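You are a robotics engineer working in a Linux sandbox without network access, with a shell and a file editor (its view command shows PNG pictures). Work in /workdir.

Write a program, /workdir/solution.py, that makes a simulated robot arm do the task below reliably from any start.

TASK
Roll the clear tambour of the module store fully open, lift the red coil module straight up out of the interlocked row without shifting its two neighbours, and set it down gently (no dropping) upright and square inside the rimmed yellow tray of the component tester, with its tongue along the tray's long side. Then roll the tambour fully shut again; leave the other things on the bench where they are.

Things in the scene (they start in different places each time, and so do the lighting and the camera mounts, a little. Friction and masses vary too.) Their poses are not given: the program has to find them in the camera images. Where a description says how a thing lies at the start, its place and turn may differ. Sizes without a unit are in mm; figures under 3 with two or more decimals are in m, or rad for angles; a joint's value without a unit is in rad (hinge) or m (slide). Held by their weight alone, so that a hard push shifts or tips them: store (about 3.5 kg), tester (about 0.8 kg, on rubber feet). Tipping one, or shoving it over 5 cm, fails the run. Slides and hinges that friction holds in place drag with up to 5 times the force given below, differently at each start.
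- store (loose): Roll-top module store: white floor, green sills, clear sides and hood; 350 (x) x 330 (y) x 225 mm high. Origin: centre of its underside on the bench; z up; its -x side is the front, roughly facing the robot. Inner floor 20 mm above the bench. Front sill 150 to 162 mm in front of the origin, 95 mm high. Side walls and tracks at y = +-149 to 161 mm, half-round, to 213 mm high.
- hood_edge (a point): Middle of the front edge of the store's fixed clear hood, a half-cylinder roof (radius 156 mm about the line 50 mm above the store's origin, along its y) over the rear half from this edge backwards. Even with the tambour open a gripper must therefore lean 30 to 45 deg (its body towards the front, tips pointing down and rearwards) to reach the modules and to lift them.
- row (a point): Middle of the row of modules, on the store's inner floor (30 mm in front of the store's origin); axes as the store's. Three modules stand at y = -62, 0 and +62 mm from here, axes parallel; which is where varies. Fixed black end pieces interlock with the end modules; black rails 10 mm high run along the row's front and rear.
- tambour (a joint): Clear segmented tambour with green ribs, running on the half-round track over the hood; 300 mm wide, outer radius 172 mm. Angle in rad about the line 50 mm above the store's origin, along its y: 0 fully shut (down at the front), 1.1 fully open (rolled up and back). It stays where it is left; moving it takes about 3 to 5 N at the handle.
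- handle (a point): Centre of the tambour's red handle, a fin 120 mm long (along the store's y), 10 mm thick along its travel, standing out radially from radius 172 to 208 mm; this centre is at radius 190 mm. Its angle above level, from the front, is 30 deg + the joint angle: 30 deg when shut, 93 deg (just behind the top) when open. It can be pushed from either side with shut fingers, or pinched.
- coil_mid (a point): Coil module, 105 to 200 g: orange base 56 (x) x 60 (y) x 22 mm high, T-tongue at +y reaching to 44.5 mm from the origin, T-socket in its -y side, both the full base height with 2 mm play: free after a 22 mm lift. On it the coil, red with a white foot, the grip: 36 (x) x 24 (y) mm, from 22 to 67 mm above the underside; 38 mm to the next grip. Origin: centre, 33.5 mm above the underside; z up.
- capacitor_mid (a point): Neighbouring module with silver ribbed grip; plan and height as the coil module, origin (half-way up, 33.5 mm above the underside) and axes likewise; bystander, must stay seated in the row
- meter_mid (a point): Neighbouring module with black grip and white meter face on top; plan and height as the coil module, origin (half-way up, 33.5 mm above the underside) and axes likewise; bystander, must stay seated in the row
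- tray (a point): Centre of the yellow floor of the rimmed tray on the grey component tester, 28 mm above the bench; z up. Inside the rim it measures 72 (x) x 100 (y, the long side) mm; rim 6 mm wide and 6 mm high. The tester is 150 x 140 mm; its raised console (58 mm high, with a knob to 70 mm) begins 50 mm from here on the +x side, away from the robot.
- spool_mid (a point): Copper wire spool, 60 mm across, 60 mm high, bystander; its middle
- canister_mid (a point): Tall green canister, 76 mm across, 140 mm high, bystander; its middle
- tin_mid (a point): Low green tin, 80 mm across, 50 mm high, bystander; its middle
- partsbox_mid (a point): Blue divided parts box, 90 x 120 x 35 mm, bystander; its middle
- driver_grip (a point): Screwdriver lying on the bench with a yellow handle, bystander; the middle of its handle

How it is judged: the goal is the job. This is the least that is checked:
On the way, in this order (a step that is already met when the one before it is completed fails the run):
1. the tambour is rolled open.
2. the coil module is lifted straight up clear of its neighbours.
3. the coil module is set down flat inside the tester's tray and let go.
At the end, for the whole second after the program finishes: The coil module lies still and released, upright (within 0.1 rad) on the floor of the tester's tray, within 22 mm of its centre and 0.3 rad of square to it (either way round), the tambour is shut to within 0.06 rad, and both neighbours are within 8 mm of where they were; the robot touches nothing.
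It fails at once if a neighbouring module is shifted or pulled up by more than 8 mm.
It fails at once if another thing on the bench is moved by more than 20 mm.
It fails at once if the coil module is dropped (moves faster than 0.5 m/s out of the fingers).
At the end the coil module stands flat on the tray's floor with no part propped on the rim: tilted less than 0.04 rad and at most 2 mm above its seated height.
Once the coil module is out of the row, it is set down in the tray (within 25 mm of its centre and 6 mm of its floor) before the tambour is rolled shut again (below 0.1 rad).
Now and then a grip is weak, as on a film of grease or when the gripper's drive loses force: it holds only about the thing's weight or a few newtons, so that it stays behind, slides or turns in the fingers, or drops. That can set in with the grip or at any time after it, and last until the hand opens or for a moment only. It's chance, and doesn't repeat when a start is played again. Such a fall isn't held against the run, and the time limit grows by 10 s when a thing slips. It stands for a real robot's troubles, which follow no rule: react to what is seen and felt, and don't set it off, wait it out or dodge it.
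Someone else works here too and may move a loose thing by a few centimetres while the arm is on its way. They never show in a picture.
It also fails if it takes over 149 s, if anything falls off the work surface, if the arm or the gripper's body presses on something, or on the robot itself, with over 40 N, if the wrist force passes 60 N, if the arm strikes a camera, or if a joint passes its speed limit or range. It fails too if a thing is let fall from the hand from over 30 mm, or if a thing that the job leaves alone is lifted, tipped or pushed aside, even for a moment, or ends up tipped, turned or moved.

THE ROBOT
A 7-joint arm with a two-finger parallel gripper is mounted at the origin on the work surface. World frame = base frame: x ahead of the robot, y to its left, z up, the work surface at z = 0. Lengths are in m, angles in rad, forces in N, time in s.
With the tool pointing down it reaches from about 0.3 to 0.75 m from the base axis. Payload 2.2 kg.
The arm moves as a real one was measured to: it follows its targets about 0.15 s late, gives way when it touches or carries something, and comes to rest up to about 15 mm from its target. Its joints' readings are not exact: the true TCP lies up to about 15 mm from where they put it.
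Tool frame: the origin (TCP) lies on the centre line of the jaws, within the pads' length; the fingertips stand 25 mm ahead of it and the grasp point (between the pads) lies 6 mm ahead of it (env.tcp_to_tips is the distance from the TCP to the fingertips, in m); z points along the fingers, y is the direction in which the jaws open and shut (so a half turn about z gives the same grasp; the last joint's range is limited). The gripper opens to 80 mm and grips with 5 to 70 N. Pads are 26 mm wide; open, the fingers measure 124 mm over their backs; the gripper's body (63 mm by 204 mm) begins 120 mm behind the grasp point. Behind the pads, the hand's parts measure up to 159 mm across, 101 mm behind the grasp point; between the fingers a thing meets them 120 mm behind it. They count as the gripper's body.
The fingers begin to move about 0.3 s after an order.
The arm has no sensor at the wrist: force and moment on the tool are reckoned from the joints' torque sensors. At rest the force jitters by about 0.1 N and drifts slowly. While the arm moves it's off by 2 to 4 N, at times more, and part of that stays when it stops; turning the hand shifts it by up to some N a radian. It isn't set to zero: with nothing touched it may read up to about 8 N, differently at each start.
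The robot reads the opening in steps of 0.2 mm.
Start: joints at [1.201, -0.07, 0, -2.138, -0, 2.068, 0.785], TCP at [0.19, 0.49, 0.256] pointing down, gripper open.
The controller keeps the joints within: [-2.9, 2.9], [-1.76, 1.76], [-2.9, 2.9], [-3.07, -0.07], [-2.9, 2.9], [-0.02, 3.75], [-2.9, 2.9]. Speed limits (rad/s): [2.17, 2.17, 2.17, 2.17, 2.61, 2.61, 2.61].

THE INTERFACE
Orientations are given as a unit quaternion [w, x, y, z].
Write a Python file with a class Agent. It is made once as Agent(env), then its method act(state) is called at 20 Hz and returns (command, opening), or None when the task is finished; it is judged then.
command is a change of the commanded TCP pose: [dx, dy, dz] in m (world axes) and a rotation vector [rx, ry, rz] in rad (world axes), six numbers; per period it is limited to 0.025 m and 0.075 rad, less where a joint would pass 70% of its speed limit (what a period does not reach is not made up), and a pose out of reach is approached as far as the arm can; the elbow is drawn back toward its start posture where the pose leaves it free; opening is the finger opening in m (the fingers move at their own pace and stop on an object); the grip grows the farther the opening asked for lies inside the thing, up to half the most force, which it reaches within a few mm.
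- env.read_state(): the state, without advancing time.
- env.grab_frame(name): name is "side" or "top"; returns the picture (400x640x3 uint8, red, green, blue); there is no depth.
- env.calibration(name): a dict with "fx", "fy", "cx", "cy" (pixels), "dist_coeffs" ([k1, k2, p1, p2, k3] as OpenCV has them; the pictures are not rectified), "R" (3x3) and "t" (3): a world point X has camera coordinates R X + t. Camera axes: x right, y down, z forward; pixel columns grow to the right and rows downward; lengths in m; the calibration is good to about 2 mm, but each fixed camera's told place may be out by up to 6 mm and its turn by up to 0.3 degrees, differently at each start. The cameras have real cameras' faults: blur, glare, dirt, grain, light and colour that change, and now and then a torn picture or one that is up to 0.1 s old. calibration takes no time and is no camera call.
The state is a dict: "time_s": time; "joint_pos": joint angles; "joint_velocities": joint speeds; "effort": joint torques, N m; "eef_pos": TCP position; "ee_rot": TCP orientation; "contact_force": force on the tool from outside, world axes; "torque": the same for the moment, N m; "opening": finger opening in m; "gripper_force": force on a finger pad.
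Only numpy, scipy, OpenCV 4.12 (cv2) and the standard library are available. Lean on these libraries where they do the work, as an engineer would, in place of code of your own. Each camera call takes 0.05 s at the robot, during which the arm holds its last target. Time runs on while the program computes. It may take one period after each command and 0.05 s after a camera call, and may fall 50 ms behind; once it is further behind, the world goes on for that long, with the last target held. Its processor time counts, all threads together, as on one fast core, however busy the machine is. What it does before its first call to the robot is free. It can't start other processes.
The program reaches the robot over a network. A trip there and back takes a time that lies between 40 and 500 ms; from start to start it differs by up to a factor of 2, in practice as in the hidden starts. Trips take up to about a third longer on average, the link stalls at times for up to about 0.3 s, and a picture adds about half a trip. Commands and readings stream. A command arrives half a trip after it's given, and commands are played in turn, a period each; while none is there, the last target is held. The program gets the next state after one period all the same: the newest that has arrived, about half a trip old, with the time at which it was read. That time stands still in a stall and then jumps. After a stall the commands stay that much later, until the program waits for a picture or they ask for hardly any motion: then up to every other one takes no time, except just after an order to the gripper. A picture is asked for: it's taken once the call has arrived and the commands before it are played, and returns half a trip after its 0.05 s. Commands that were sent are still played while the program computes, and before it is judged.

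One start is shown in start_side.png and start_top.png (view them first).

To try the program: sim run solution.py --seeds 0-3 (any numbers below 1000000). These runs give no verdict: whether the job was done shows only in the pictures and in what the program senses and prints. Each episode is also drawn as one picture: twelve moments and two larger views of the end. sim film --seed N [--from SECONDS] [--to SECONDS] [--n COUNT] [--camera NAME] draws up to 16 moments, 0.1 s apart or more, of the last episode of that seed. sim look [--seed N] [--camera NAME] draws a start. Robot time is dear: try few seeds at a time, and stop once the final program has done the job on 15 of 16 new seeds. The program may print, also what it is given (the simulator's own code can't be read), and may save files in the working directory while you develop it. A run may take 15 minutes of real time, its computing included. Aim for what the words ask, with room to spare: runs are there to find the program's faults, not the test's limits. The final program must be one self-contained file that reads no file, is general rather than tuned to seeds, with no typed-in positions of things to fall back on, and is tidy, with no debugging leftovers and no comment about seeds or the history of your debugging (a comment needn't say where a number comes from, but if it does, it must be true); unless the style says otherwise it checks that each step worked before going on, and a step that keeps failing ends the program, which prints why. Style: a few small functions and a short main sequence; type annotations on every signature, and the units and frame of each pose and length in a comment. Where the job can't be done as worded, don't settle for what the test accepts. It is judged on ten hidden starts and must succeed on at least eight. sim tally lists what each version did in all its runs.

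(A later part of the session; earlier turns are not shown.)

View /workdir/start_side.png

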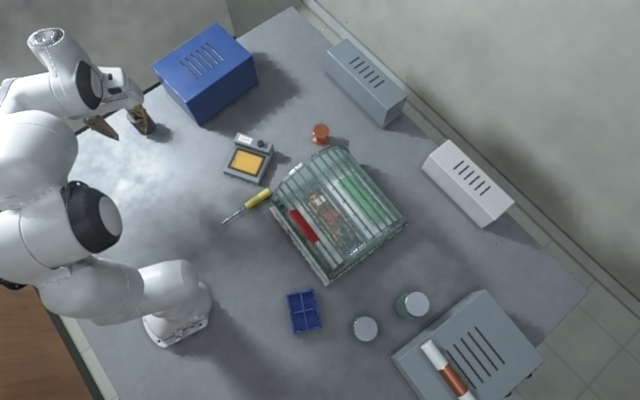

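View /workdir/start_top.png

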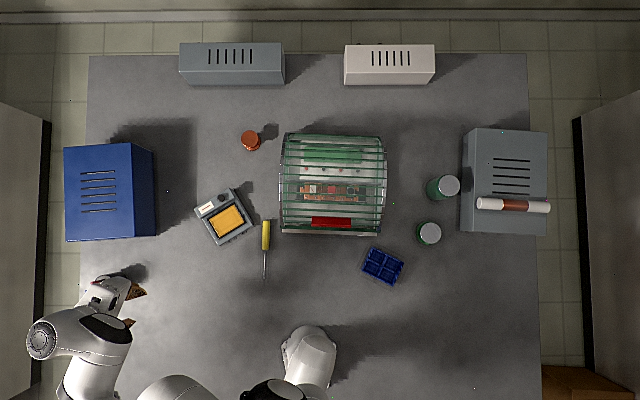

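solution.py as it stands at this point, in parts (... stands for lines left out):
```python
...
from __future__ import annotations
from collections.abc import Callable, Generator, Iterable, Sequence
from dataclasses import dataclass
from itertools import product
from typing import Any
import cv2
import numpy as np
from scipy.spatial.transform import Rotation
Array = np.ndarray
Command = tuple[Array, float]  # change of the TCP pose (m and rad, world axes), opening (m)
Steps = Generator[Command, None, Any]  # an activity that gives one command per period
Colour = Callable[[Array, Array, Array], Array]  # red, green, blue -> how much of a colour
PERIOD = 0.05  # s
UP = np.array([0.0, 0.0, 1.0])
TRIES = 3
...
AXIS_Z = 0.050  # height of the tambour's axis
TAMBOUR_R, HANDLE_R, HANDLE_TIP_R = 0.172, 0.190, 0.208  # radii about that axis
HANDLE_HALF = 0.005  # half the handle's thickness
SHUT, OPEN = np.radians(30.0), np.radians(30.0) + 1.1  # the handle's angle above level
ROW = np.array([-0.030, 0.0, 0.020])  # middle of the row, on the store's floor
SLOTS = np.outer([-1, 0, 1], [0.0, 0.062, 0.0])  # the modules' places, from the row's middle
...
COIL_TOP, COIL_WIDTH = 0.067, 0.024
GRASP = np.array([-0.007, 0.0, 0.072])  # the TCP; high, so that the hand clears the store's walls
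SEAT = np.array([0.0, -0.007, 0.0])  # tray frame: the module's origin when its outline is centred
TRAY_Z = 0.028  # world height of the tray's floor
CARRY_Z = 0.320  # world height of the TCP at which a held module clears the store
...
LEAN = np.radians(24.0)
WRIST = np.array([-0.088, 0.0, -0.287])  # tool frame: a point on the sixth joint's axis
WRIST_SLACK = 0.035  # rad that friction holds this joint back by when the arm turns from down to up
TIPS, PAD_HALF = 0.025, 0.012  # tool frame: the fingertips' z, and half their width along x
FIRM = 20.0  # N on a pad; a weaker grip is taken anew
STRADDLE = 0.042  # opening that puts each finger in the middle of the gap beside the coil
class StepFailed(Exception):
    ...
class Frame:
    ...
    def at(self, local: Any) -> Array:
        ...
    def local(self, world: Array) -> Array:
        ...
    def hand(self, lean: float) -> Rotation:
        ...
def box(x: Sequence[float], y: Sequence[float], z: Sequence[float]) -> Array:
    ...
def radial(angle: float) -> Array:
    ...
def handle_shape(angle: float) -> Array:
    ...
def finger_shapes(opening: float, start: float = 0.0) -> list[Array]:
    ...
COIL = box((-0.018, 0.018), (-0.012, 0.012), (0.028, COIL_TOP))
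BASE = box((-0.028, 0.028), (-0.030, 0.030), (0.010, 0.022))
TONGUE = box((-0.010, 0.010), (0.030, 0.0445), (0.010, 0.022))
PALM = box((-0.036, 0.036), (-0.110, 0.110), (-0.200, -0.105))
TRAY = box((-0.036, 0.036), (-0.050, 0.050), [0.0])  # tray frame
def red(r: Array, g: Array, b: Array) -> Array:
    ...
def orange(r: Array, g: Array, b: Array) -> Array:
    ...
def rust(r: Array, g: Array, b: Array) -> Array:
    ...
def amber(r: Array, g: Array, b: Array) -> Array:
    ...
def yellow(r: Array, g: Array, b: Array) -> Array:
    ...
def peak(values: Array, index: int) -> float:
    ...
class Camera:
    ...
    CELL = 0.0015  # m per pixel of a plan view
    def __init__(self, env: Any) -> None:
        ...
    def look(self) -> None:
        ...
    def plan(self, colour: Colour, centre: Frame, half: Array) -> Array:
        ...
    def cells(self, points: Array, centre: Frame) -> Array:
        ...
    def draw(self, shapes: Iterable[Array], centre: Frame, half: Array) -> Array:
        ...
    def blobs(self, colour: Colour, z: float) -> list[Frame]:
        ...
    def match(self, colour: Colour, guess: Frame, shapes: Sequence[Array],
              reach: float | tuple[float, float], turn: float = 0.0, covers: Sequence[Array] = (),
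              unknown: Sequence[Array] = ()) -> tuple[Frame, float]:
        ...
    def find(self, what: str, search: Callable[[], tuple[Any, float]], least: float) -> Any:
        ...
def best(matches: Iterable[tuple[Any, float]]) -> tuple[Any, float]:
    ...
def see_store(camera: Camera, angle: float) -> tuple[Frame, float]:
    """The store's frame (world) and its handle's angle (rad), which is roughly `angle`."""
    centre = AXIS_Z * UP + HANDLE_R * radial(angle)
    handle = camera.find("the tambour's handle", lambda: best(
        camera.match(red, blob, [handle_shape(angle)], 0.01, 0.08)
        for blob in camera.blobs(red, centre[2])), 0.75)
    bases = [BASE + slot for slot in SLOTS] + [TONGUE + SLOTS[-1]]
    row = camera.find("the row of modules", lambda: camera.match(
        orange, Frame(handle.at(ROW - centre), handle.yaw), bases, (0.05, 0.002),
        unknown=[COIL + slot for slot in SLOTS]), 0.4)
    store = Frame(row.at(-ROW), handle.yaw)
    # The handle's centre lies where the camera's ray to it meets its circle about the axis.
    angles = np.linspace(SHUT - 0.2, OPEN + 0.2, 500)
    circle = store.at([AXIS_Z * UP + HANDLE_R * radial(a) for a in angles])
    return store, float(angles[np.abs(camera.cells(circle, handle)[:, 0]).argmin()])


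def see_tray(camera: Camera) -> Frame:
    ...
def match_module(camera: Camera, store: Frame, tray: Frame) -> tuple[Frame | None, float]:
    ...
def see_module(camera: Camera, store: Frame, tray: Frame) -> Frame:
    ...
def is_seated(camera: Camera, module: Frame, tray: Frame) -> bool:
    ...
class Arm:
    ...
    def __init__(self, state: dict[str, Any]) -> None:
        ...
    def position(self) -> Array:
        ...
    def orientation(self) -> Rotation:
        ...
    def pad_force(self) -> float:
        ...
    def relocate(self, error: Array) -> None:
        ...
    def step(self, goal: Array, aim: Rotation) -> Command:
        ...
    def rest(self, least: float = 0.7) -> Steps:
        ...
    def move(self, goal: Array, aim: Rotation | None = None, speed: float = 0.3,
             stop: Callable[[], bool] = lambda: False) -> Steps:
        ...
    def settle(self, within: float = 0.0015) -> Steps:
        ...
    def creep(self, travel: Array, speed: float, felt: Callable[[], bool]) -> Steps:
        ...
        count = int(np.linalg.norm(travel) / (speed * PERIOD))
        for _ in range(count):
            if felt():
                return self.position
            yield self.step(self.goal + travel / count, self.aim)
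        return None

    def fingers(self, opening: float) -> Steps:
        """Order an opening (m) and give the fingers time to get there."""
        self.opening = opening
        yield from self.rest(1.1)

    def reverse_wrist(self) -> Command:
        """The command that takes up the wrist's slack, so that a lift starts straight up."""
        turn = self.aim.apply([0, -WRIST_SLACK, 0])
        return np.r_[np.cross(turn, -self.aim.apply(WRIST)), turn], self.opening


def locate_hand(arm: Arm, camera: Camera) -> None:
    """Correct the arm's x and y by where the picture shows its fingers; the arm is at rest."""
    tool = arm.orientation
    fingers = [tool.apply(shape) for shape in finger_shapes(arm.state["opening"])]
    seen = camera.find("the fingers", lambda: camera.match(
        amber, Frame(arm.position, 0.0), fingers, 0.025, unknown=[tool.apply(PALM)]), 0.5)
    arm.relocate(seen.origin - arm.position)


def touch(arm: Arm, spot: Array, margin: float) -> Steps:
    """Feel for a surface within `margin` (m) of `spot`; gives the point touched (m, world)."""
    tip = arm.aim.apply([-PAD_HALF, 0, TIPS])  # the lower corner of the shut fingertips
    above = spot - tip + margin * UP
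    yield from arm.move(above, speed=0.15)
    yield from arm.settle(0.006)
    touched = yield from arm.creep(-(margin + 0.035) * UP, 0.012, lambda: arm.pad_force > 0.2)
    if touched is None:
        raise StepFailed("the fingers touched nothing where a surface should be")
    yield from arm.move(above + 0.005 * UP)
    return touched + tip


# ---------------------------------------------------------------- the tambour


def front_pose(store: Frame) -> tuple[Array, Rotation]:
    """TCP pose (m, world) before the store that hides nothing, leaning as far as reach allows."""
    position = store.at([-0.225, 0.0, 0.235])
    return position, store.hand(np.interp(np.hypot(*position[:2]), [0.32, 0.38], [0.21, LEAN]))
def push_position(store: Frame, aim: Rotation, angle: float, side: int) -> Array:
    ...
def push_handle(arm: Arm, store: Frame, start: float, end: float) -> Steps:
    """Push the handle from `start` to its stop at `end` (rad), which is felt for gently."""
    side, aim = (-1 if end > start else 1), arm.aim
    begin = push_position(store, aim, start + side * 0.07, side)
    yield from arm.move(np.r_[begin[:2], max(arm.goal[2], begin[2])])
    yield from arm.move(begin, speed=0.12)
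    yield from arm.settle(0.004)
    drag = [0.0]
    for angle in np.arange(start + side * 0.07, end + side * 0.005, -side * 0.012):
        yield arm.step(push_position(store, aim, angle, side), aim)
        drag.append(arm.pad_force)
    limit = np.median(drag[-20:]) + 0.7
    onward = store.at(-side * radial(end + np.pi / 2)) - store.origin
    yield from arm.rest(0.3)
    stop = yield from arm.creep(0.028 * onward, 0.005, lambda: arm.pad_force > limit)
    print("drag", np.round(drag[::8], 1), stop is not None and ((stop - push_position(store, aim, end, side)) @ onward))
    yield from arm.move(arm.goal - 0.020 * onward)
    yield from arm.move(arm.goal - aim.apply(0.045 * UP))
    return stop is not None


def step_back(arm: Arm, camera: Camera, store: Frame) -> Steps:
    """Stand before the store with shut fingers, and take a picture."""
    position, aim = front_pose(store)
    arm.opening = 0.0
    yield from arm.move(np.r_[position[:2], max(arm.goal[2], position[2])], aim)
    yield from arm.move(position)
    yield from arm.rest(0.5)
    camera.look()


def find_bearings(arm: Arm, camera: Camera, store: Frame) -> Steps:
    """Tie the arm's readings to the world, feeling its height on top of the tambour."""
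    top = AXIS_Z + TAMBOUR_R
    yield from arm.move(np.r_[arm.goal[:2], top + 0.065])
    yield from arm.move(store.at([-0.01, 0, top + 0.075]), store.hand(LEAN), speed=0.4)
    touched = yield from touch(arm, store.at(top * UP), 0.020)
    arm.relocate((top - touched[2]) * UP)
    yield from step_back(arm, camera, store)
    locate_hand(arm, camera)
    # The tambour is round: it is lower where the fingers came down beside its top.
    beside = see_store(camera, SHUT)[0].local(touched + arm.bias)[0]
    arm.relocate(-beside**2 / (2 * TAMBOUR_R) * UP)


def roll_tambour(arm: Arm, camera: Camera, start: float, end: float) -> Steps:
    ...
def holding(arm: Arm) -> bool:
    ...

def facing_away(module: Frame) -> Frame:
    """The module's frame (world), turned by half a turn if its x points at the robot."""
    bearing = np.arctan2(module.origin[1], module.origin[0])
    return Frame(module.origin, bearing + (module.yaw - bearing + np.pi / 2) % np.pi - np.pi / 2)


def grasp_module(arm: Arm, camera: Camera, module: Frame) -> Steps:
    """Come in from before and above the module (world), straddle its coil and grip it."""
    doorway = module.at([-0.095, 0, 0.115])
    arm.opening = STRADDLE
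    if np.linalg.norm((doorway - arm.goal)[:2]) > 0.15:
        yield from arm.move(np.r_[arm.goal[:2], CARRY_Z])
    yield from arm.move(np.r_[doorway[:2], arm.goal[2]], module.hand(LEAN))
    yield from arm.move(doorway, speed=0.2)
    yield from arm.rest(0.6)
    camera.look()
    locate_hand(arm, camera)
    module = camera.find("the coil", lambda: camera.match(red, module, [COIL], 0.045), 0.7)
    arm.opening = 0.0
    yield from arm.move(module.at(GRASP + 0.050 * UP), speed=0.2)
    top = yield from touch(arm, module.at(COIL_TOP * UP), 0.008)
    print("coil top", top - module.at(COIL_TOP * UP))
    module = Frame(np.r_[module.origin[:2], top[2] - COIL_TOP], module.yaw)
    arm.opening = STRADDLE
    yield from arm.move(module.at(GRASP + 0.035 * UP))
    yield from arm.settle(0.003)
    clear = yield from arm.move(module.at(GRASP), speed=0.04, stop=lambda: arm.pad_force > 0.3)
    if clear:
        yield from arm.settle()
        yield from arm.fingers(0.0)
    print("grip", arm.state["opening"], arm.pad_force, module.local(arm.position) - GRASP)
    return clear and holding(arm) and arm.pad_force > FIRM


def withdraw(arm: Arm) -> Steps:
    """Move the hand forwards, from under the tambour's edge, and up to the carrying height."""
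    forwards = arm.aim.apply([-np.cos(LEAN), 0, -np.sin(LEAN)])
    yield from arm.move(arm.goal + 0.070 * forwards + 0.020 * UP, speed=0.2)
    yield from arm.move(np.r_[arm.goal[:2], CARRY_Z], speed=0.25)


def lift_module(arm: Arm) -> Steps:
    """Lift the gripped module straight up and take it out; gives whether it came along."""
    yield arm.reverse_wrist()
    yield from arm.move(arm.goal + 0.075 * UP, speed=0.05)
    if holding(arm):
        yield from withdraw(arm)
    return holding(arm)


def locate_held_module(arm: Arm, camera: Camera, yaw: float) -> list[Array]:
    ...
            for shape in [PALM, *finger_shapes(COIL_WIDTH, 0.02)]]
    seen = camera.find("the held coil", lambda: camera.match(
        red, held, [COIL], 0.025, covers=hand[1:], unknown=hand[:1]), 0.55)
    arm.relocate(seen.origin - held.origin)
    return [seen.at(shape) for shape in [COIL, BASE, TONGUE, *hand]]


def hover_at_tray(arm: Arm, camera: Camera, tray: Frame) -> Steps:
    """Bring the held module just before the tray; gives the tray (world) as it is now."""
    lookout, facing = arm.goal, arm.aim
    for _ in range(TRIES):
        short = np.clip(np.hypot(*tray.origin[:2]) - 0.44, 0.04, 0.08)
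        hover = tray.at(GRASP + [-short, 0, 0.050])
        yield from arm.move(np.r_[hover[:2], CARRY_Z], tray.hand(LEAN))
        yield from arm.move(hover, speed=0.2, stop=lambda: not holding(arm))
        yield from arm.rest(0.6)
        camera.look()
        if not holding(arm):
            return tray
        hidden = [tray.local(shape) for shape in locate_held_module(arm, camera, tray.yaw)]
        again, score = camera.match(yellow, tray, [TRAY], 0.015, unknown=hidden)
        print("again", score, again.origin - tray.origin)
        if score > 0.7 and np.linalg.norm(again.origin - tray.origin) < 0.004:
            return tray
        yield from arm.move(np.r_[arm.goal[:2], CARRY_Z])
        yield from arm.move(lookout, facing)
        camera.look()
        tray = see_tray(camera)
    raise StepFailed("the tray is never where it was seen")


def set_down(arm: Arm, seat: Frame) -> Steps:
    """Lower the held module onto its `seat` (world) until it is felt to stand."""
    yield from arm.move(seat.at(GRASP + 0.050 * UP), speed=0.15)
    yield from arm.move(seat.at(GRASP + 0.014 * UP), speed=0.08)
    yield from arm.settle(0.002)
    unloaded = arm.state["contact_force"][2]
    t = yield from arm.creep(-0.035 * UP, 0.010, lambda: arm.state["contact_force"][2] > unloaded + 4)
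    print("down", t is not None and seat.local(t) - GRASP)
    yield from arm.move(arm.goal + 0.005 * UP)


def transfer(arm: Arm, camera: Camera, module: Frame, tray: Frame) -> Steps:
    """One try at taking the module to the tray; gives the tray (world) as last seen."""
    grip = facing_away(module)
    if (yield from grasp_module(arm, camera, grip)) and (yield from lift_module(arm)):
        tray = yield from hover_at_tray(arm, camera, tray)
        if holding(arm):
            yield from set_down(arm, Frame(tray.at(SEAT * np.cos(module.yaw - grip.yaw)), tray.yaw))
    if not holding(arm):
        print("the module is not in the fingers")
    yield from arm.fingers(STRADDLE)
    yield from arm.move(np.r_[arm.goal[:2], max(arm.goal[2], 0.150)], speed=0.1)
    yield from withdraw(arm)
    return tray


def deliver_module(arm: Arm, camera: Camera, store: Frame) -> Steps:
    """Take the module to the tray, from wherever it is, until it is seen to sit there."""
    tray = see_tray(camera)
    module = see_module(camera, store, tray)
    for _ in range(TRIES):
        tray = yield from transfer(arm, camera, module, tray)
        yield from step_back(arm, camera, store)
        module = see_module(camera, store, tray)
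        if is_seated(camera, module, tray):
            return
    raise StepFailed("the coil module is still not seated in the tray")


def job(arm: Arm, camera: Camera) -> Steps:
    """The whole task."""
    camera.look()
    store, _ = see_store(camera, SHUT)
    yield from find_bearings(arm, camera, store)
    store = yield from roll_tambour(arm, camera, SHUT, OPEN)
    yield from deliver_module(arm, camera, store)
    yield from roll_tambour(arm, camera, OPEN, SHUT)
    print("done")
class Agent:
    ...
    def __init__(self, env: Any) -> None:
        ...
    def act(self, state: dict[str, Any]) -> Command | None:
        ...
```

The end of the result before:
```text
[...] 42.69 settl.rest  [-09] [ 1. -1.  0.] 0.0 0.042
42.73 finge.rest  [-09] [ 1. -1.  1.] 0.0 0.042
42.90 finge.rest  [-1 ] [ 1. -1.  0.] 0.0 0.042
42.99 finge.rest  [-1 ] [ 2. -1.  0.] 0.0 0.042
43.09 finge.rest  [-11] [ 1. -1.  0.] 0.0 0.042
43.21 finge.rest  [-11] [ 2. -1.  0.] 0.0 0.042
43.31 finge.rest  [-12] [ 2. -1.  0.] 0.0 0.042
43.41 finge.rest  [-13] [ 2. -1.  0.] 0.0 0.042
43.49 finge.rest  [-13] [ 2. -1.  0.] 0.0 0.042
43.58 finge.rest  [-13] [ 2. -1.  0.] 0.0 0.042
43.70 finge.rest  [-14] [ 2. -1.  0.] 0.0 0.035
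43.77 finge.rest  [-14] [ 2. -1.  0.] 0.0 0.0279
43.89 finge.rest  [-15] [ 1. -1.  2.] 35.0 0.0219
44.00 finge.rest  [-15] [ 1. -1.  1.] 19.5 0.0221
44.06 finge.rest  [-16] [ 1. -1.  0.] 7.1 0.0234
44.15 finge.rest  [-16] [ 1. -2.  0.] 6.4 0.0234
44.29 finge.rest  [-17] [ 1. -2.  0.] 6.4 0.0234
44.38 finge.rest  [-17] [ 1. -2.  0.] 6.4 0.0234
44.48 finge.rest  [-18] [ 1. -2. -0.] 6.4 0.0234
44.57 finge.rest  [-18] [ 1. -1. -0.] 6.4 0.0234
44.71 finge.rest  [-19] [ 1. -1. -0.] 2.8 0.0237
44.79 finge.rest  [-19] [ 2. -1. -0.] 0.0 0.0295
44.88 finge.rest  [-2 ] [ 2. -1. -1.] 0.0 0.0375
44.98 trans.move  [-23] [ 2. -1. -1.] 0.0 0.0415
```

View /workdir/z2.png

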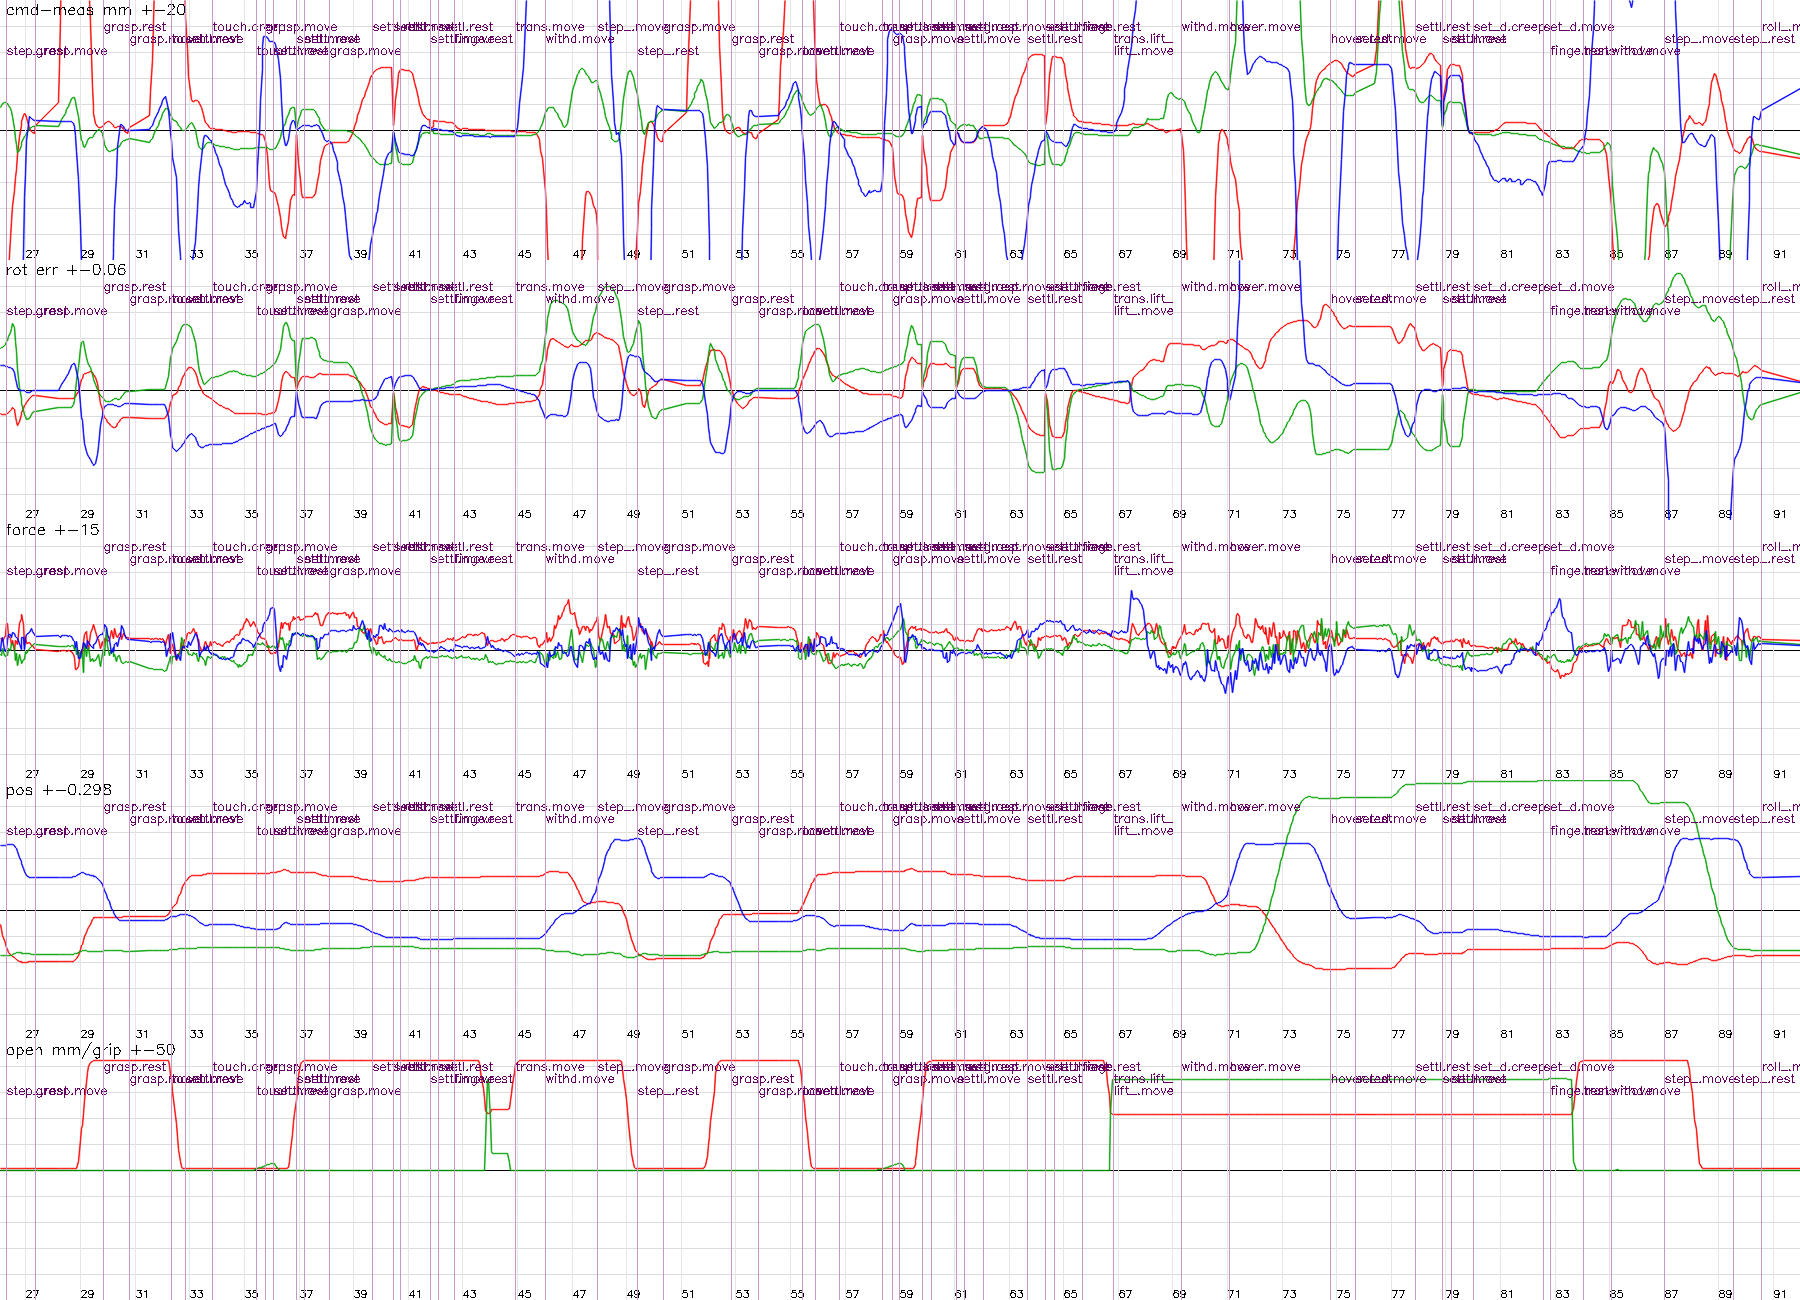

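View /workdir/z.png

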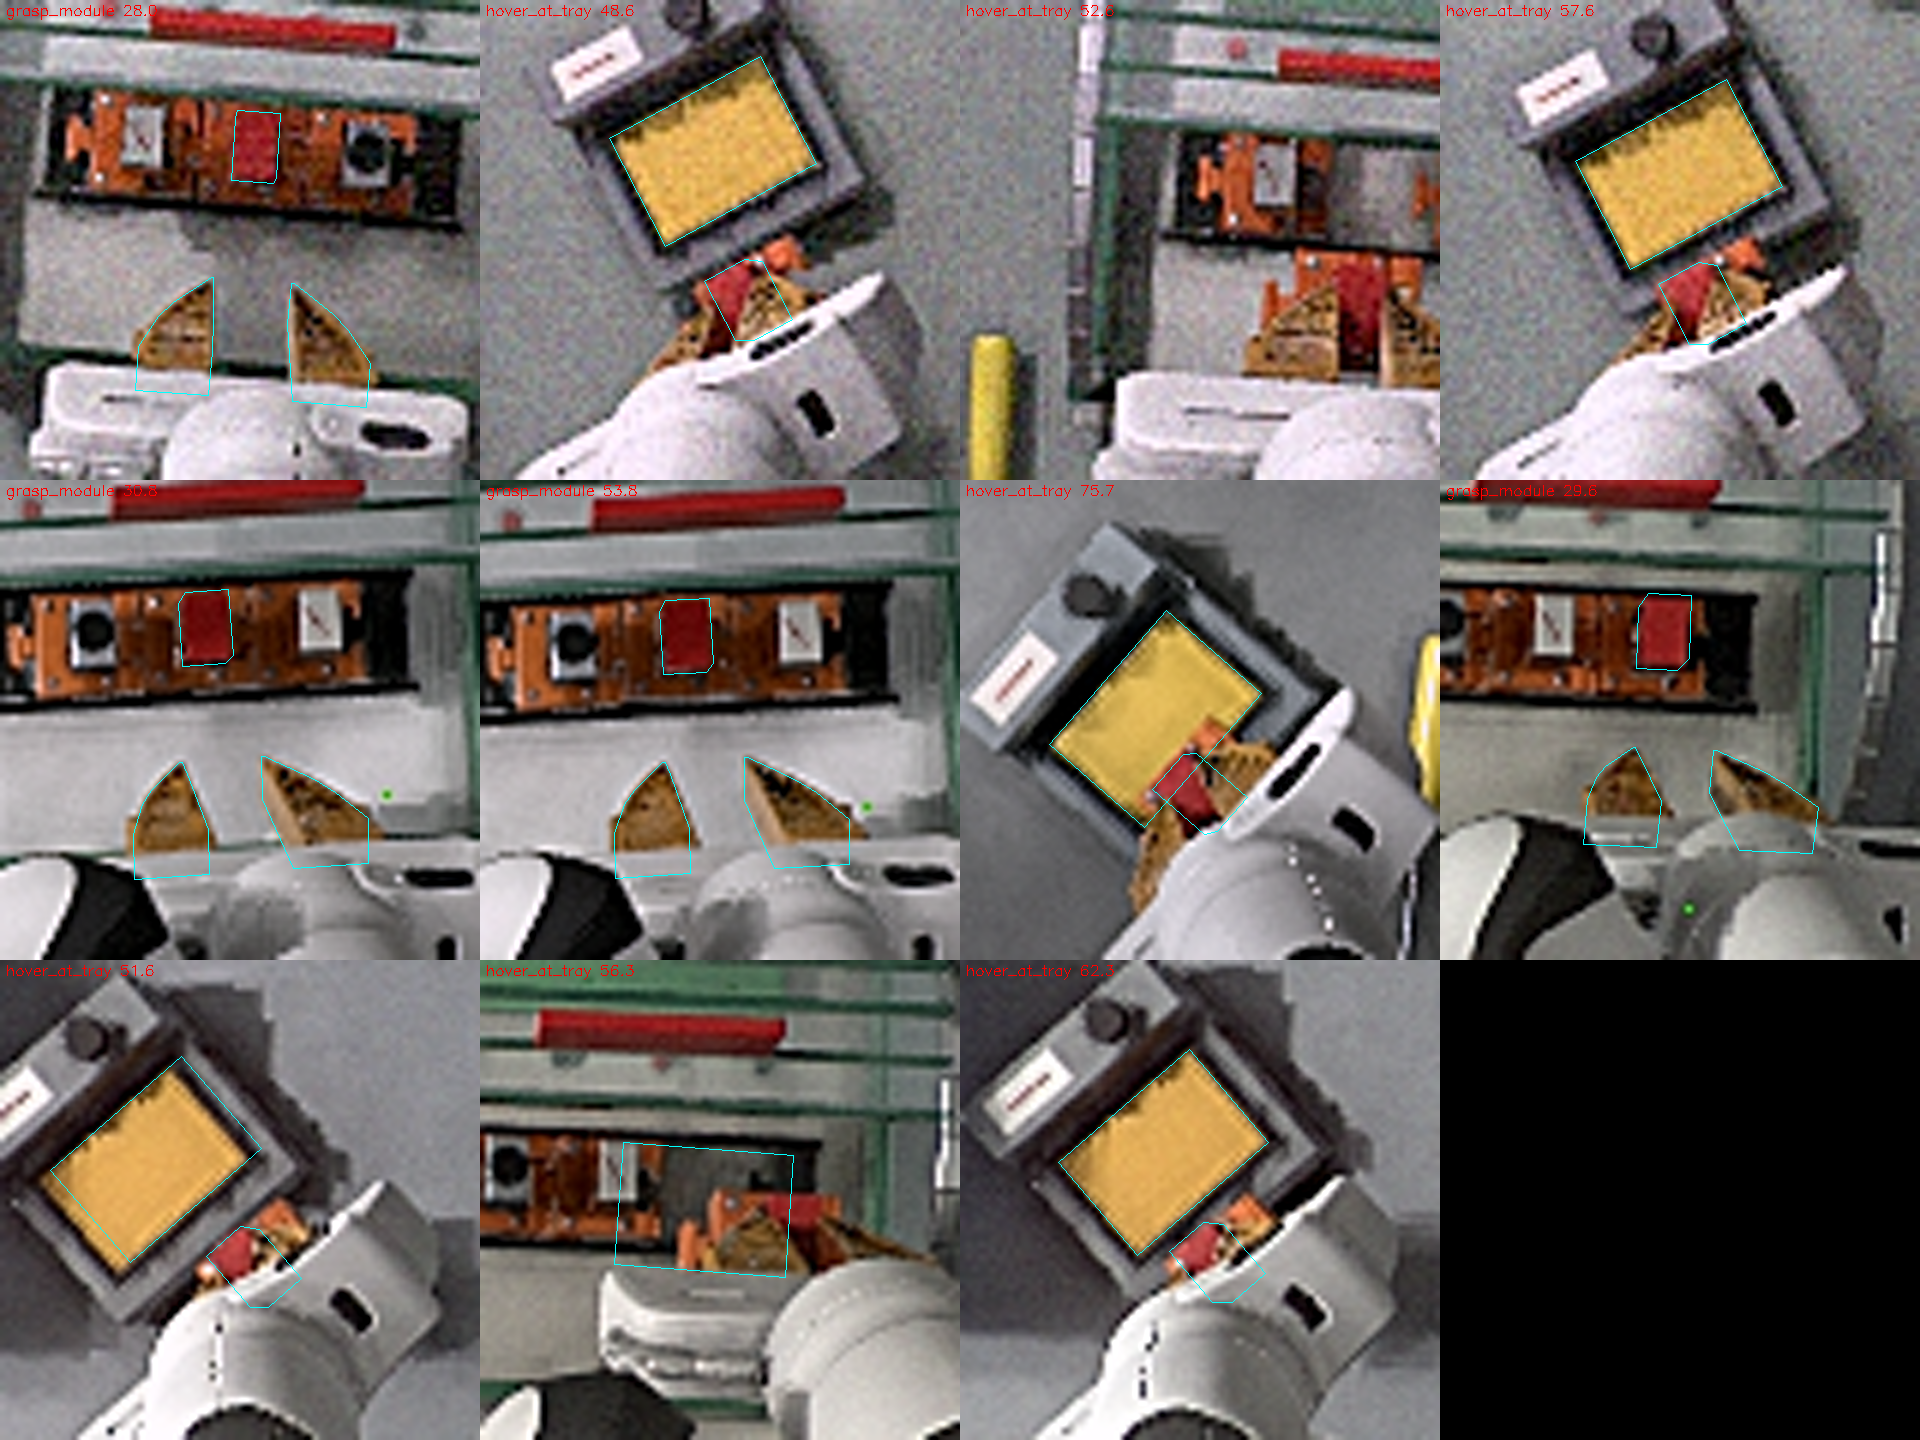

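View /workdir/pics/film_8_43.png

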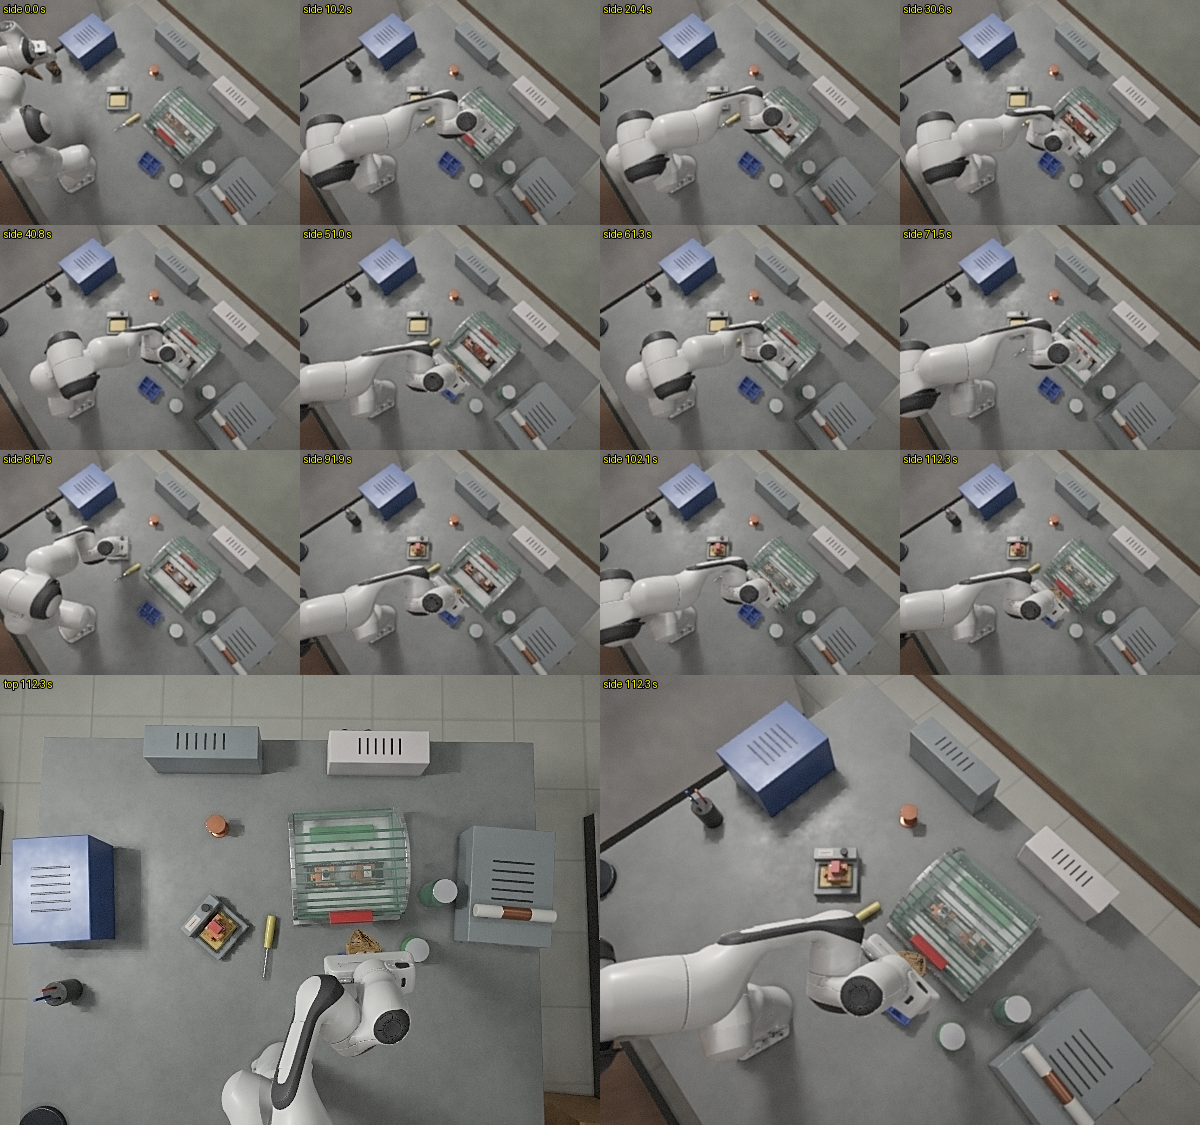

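```bash
cd /workdir; python3 - <<'E'
s=open('solution.py').read()
def rep(a,b):
    global s
    assert s.count(a)==1,(a,s.count(a));s=s.replace(a,b)
def cut(a,b,new):
    global s
    i=s.index(a);j=s.index(b,i);s=s[:i]+new+s[j:]
cut("    def rest(","    def move(",'''    def hold(self) -> Command:
        """The command that changes nothing."""
        return np.zeros(6), self.opening

    def rest(self, least: float = 0.7) -> Steps:
        """Hold the target for `least` seconds, and then until the TCP and the fingers are still."""
        trail = []
        while len(trail) * PERIOD < least + 1.5:
            trail.append(np.r_[self.state["time_s"], self.position, self.state["opening"]])
            if len(trail) * PERIOD > least:
                elapsed, *moved = trail[-1] - trail[-4]
                if np.linalg.norm(moved) < 0.004 * elapsed:
                    return
            yield self.hold()

''')
cut("    def fingers(","def locate_hand",'''    def rise(self, height: float, speed: float) -> Steps:
        """Go straight up by `height` (m) after a descent, taking up the wrist's slack first."""
        turn = self.aim.apply([0, -WRIST_SLACK, 0])
        for _ in range(4):
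            yield np.r_[np.cross(turn, -self.aim.apply(WRIST)), turn] / 4, self.opening
        yield from self.move(self.goal + height * UP, speed=speed)

    def fingers(self, opening: float) -> Steps:
        """Order an opening (m), and wait until the fingers have got there or met something."""
        gap = abs(self.state["opening"] - opening)
        self.opening = opening
        for _ in range(50):
            if abs(self.state["opening"] - opening) < max(gap - 0.003, 0.002):
                break
            yield self.hold()
        yield from self.rest(0.3)


def look(arm: Arm, camera: Camera) -> Steps:
    """Take a picture of the arm at rest, and get the arm's readings of that moment."""
    yield from arm.rest(0.4)
    camera.look()
    yield arm.hold()


''')
rep('''    yield from arm.rest(0.5)
    camera.look()
''','''    yield from look(arm, camera)
''')
rep("for slot in SLOTS]), 0.4)","for slot in SLOTS]), 0.35)")
rep("np.median(drag[-20:]) + 0.7","np.median(drag[-20:]) + 0.6")
cut("def touch(","# ---------------------------------------------------------------- the tambour",'''def touch(arm: Arm, spot: Array) -> Steps:
    """Feel from above for a surface near `spot`; gives the point touched (both m, world)."""
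    tip = arm.aim.apply([-PAD_HALF, 0, TIPS])  # the lower corner of the shut fingertips
    above = spot - tip + 0.024 * UP
    yield from arm.move(above, speed=0.2)
    yield from arm.settle(0.008)
    touched = yield from arm.creep(-0.065 * UP, 0.014, lambda: arm.pad_force > 0.2)
    if touched is None:
        raise StepFailed("the fingers touched nothing where a surface should be")
    yield from arm.move(touched + 0.015 * UP)
    return touched + tip


''')
rep("store.at(top * UP), 0.020)","store.at(top * UP))")
cut("def grasp_module","def withdraw",'''def reach_module(arm: Arm, camera: Camera, module: Frame) -> Steps:
    """Come up to the module from the front; gives its frame (world) as seen and felt there."""
    doorway = module.at([-0.095, 0, 0.130])
    arm.opening = STRADDLE
    if np.linalg.norm((doorway - arm.goal)[:2]) > 0.15:
        yield from arm.move(np.r_[arm.goal[:2], CARRY_Z])
    yield from arm.move(np.r_[doorway[:2], arm.goal[2]], module.hand(LEAN))
    yield from arm.move(doorway, speed=0.2)
    yield from look(arm, camera)
    locate_hand(arm, camera)
    module = camera.find("the coil", lambda: camera.match(red, module, [COIL], 0.045), 0.7)
    arm.opening = 0.0
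    top = yield from touch(arm, module.at(COIL_TOP * UP))
    print("coil top", top - module.at(COIL_TOP * UP))
    felt = Frame(np.r_[module.origin[:2], top[2] - COIL_TOP], module.yaw)
    return camera.match(red, felt, [COIL], 0.015)[0]


def grip_module(arm: Arm, module: Frame) -> Steps:
    """Straddle the coil of the module (world) and grip it; gives whether it is held."""
    arm.opening = STRADDLE
    yield from arm.move(module.at(GRASP + 0.035 * UP))
    yield from arm.settle(0.003)
    if not (yield from arm.move(module.at(GRASP), speed=0.04, stop=lambda: arm.pad_force > 0.3)):
        return False
    yield from arm.settle()
    for _ in range(TRIES):
        yield from arm.fingers(0.0)
        print("grip", arm.state["opening"], arm.pad_force, module.local(arm.position) - GRASP)
        if holding(arm) and arm.pad_force > FIRM:
            return True
        print("the grip is weak")
        yield from arm.fingers(STRADDLE)
    return False


''')
rep('''    yield arm.reverse_wrist()
    yield from arm.move(arm.goal + 0.075 * UP, speed=0.05)
    if holding(arm):
        yield from withdraw(arm)
    return holding(arm)''','''    yield from arm.rise(0.075, 0.05)
    yield from withdraw(arm)
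    return holding(arm)''')
cut("def hover_at_tray","def deliver_module",'''def hover_at_tray(arm: Arm, camera: Camera, tray: Frame) -> Steps:
    """Bring the held module just before the tray; gives the tray (world) as it is now."""
    lookout = arm.goal
    for _ in range(TRIES + 1):
        short = np.clip(np.hypot(*tray.origin[:2]) - 0.44, 0.04, 0.08)
        hover = tray.at(GRASP + [-short, 0, 0.050])
        yield from arm.move(np.r_[hover[:2], arm.goal[2]], tray.hand(LEAN))
        yield from arm.move(hover, speed=0.2, stop=lambda: not holding(arm))
        yield from look(arm, camera)
        if not holding(arm):
            return tray
        hidden = [tray.local(shape) for shape in locate_held_module(arm, camera, tray.yaw)]
        seen, score = camera.match(yellow, tray, [TRAY], 0.06, 0.12, unknown=hidden)
        print("again", score, seen.origin - tray.origin, seen.yaw - tray.yaw)
        if score < 0.7:
            yield from arm.move(np.r_[arm.goal[:2], CARRY_Z])
            yield from arm.move(lookout)
            yield from look(arm, camera)
            seen = see_tray(camera)
        elif np.linalg.norm(seen.origin - tray.origin) < 0.004 and abs(seen.yaw - tray.yaw) < 0.05:
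            return seen
        tray = seen
    raise StepFailed("the tray is never where it was seen")


def set_down(arm: Arm, seat: Frame) -> Steps:
    """Lower the held module onto its `seat` (world) until it is felt to stand, and let go."""
    yield from arm.move(seat.at(GRASP + 0.050 * UP), seat.hand(LEAN), speed=0.15)
    yield from arm.move(seat.at(GRASP + 0.013 * UP), speed=0.08)
    yield from arm.settle(0.002)
    unloaded = arm.state["contact_force"][2]

    def stands() -> bool:
        """Whether it is borne; away from the floor that takes more force than motion can fake."""
        height = seat.local(arm.position)[2] - GRASP[2]
        return not holding(arm) or arm.state["contact_force"][2] - unloaded > (
            2.5 if height < 0.003 else 7.0)

    t = yield from arm.creep(-0.035 * UP, 0.008, stands)
    print("down", t is not None and seat.local(t) - GRASP)
    if t is None:
        raise StepFailed("the module meets nothing where the tray should be")
    yield from arm.move(arm.goal + 0.004 * UP)
    yield from arm.fingers(STRADDLE)
    yield from arm.rise(0.050, 0.1)
    yield from withdraw(arm)


def transfer(arm: Arm, camera: Camera, module: Frame, tray: Frame) -> Steps:
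    """One try at taking the module to the tray; gives the tray (world) as last seen."""
    grip = yield from reach_module(arm, camera, facing_away(module))
    if not (yield from grip_module(arm, grip)):
        print("the fingers did not get hold of the coil")
        yield from arm.move(grip.at(GRASP + 0.050 * UP), speed=0.1)
        yield from withdraw(arm)
        return tray
    if (yield from lift_module(arm)):
        tray = yield from hover_at_tray(arm, camera, tray)
    if holding(arm):
        yield from set_down(arm, Frame(tray.at(SEAT * np.cos(module.yaw - grip.yaw)), tray.yaw))
    else:
        print("the module slipped from the fingers")
        yield from arm.move(np.r_[arm.goal[:2], CARRY_Z])
    return tray


''')
open('solution.py','w').write(s)
E
cat solution.py dbg_tail.py > dbg.py; cat > r.sh <<'E'
cat solution.py dbg_tail.py > dbg.py; sim run dbg.py --seeds $1 > last.txt; cat last.txt >> all.txt
grep -v -e "tambour's handle" -e "row of mod" -e "drawn" last.txt | cut -c1-230; grep -e "tambour's handle" last.txt | awk '{print $5}' | sort | head -1;  grep -e "row of mod" last.txt | awk '{print $6}' | sort | head -1; sim tally | tail -2 | head -1
E
sh r.sh 39-42
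```

```text
seed 39: ran (35.18 s, 2.35 s of it while the program computed)
  peaks (forces smoothed over 0.04 s; joint_speed as a share of its limit): {'wrist_N': 11.7, 'joint_speed': 0.39}
  printed:
            bias [ 0.   0.  -5.8]
       12.3 the fingers            0.84 [ 467.9 -133.7  231.6] 0.0
            bias [-2.8  5.1 -5.8]
            bias [-2.8  5.1 -6. ]
       12.3 the fingers            0.84 [ 467.8 -133.7  231.4] 0.0
            bias [-2.9  5.  -6. ]
    drag [0.  0.  0.  1.8 1.7 1.7 1.6 1.7 1.6 1.6] 0.0037822121116506
    tambour at 1.108 rad
       28.2 the tester's tray      0.98 [433.8 272.5  28. ] 0.887
       28.2 the coil module upright 0.53 [709.8 192.9   0. ] -1.756
       28.2 the coil module upright 0.70 [ 663.9 -216.4   20. ] 0.004
       28.2 the coil module upright 0.62 [ 674.2 -128.8   20. ] 1.404
       28.2 the coil module upright 0.70 [ 664.  -216.5   20. ] 0.005
    stopped: cannot see the coil module upright (match 0.70)
    data/r214674289.pkl
seed 40: ran (90.53 s, 0.76 s of it while the program computed)
  peaks (forces smoothed over 0.04 s; joint_speed as a share of its limit): {'wrist_N': 8.92, 'joint_speed': 0.41}
  printed:
            bias [ 0.   0.  -4.6]
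       11.2 the fingers            0.96 [376.1 -78.9 232.4] 0.0
            bias [-11.3   0.9  -4.6]
            bias [-11.3   0.9  -5.3]
       11.2 the fingers            0.96 [376.3 -78.9 231.7] 0.0
            bias [-11.1   0.9  -5.3]
    drag [0.  0.  0.  1.5 1.4 1.4 1.4 1.4 1.3 1.3] 0.0061229826362326845
    tambour at 1.108 rad
       26.9 the tester's tray      0.98 [470.6 357.   28. ] 0.789
       26.9 the coil module upright 0.96 [ 574.1 -185.7   20. ] -0.201
       30.5 the fingers            0.93 [ 478.2 -167.4  148.1] 0.0
            bias [-13.4   1.5  -5.3]
       30.5 the coil               0.97 [ 574.  -185.7   20. ] -0.201
    coil top [-0.00299869  0.0011218   0.00024168]
    grip 0.021912 34.958675801754 [0.00016161 0.00029003 0.00105556]
       54.3 the held coil          0.97 [408.7 288.7  68.6] 0.789
            bias [-13.8  -7.9  -5.3]
    again 0.9788773655891418 [-6.53440997e-06  1.29370921e-05  0.00000000e+00] -0.0002670364826917737
    down [0.00102631 0.00037027 0.00194186]
       70.8 the coil module upright 0.91 [477.  354.9  28. ] 0.791
    room to the rim: 4.9 and 11.6 mm 0.9719392657279968
       70.8 the fingers            0.99 [392.7 -72.9 226.8] 0.0
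            bias [-11.5   1.1  -5.3]
    drag [0.  0.  0.  1.8 1.7 1.7 1.6 1.6 1.7 1.6 1.5 1.4 1.3] -0.0014583475851305888
    tambour at 0.016 rad
    done
    data/r214708345.pkl
seed 41: ran (87.32 s, 0.75 s of it while the program computed)
  peaks (forces smoothed over 0.04 s; joint_speed as a share of its limit): {'wrist_N': 9.44, 'joint_speed': 0.39}; upsets: ['tester was moved 15 mm at 49.2 s']
  printed:
            bias [ 0.  0. -6.]
       10.8 the fingers            0.98 [446.1  27.4 231.9] 0.0
            bias [-9.8  6.9 -6. ]
            bias [-9.8  6.9 -6.5]
       10.8 the fingers            0.98 [446.3  27.4 231.4] 0.0
            bias [-9.7  6.8 -6.5]
    drag [0.  0.  0.  2.4 2.4 2.3 2.3 2.5 2.4 2.3] 0.0030319617534235277
    tambour at 1.108 rad
       25.7 the tester's tray      0.97 [594.9 344.8  28. ] 0.427
       25.7 the coil module upright 0.94 [662.5 -35.   20. ] 0.054
       29.0 the fingers            0.97 [566.9 -39.2 148.2] 0.0
            bias [-10.7   7.9  -6.5]
       29.0 the coil               0.93 [662.8 -35.1  20. ] 0.054
    coil top [-0.00429369  0.00013965 -0.00017475]
    grip 0.021912 34.90599945187569 [ 4.69636956e-06 -1.17713312e-04  8.74352238e-04]
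       51.4 the held coil          0.97 [514.9 303.1  67.7] 0.427
            bias [-13.6   3.1  -6.5]
    again 0.9537081718444824 [ 0.0012166  -0.01494852  0.        ] 0.0058812308311462225
       52.9 the held coil          0.98 [521.  292.3  67.8] 0.433
            bias [-13.6   2.4  -6.5]
    again 0.9623047113418579 [3.76141109e-05 5.22518106e-05 0.00000000e+00] -0.0012042910605669088
    down [0.00045688 0.00068271 0.00149948]
       67.2 the coil module upright 0.90 [602.4 328.   28. ] 0.447
    room to the rim: 2.4 and 9.8 mm 0.9623900055885315
       67.2 the fingers            0.98 [460.9  22.9 226.3] 0.0
            bias [-10.    7.3  -6.5]
    drag [0.  0.  0.  2.8 2.6 2.6 2.6 2.6 2.7 2.7 2.6 2.5 2.4] 0.0013742742090653128
    tambour at 0.007 rad
    done
    data/r214707281.pkl
seed 42: ran (93.21 s, 0.77 s of it while the program computed)
  peaks (forces smoothed over 0.04 s; joint_speed as a share of its limit): {'wrist_N': 9.81, 'joint_speed': 0.38}
  printed:
            bias [ 0.   0.  -6.3]
       11.6 the fingers            0.96 [459.2 -80.3 231.9] 0.0
            bias [ 0.2  2.5 -6.3]
            bias [ 0.2  2.5 -6.3]
       11.6 the fingers            0.96 [459.2 -80.3 231.8] 0.0
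            bias [ 0.2  2.6 -6.3]
    drag [0.  0.  0.  1.4 1.7 1.6 1.6 1.5 1.5 1.5 1.5 1.4 1.3] -0.002656736184421432
    tambour at 1.105 rad
       27.4 the tester's tray      0.98 [411.6 311.2  28. ] 0.433
       27.4 the coil module upright 0.94 [654.9 -84.3  20. ] 0.025
       30.9 the fingers            0.96 [557.8 -89.6 148.5] 0.0
            bias [-2.3  1.2 -6.3]
       30.9 the coil               0.93 [654.9 -84.3  20. ] 0.025
    coil top [-0.00326279  0.00012607 -0.00035048]
    grip 0.021912 34.98735621571541 [ 0.00238422 -0.00058251  0.00124698]
       57.0 the held coil          0.89 [336.3 269.1  68.3] 0.433
            bias [-3.7 -4.6 -6.3]
    again 0.9813858270645142 [5.46935296e-05 8.25945498e-05 0.00000000e+00] -0.0017925740778446109
    down [-0.00076117 -0.00036926  0.00259169]
       73.4 the coil module upright 0.87 [416.4 304.8  28. ] 0.423
    room to the rim: 5.7 and 11.8 mm 0.9489118456840515
       73.4 the fingers            0.98 [455.2 -76.9 230.3] 0.0
            bias [ 0.2  2.9 -6.3]
    drag [0.  0.  0.  1.9 1.8 1.8 1.8 1.7 1.8 1.8 1.7 1.6 1.5] -7.776830398224852e-05
    tambour at 0.013 rad
    done
    data/r214708327.pkl
4 run
0.83
0.53
version 5, dbg.py: 4 runs, on seeds 39-42; peak wrist force 12 N, highest fall 0 mm, largest shift of a thing to be left alone 0 mm
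```

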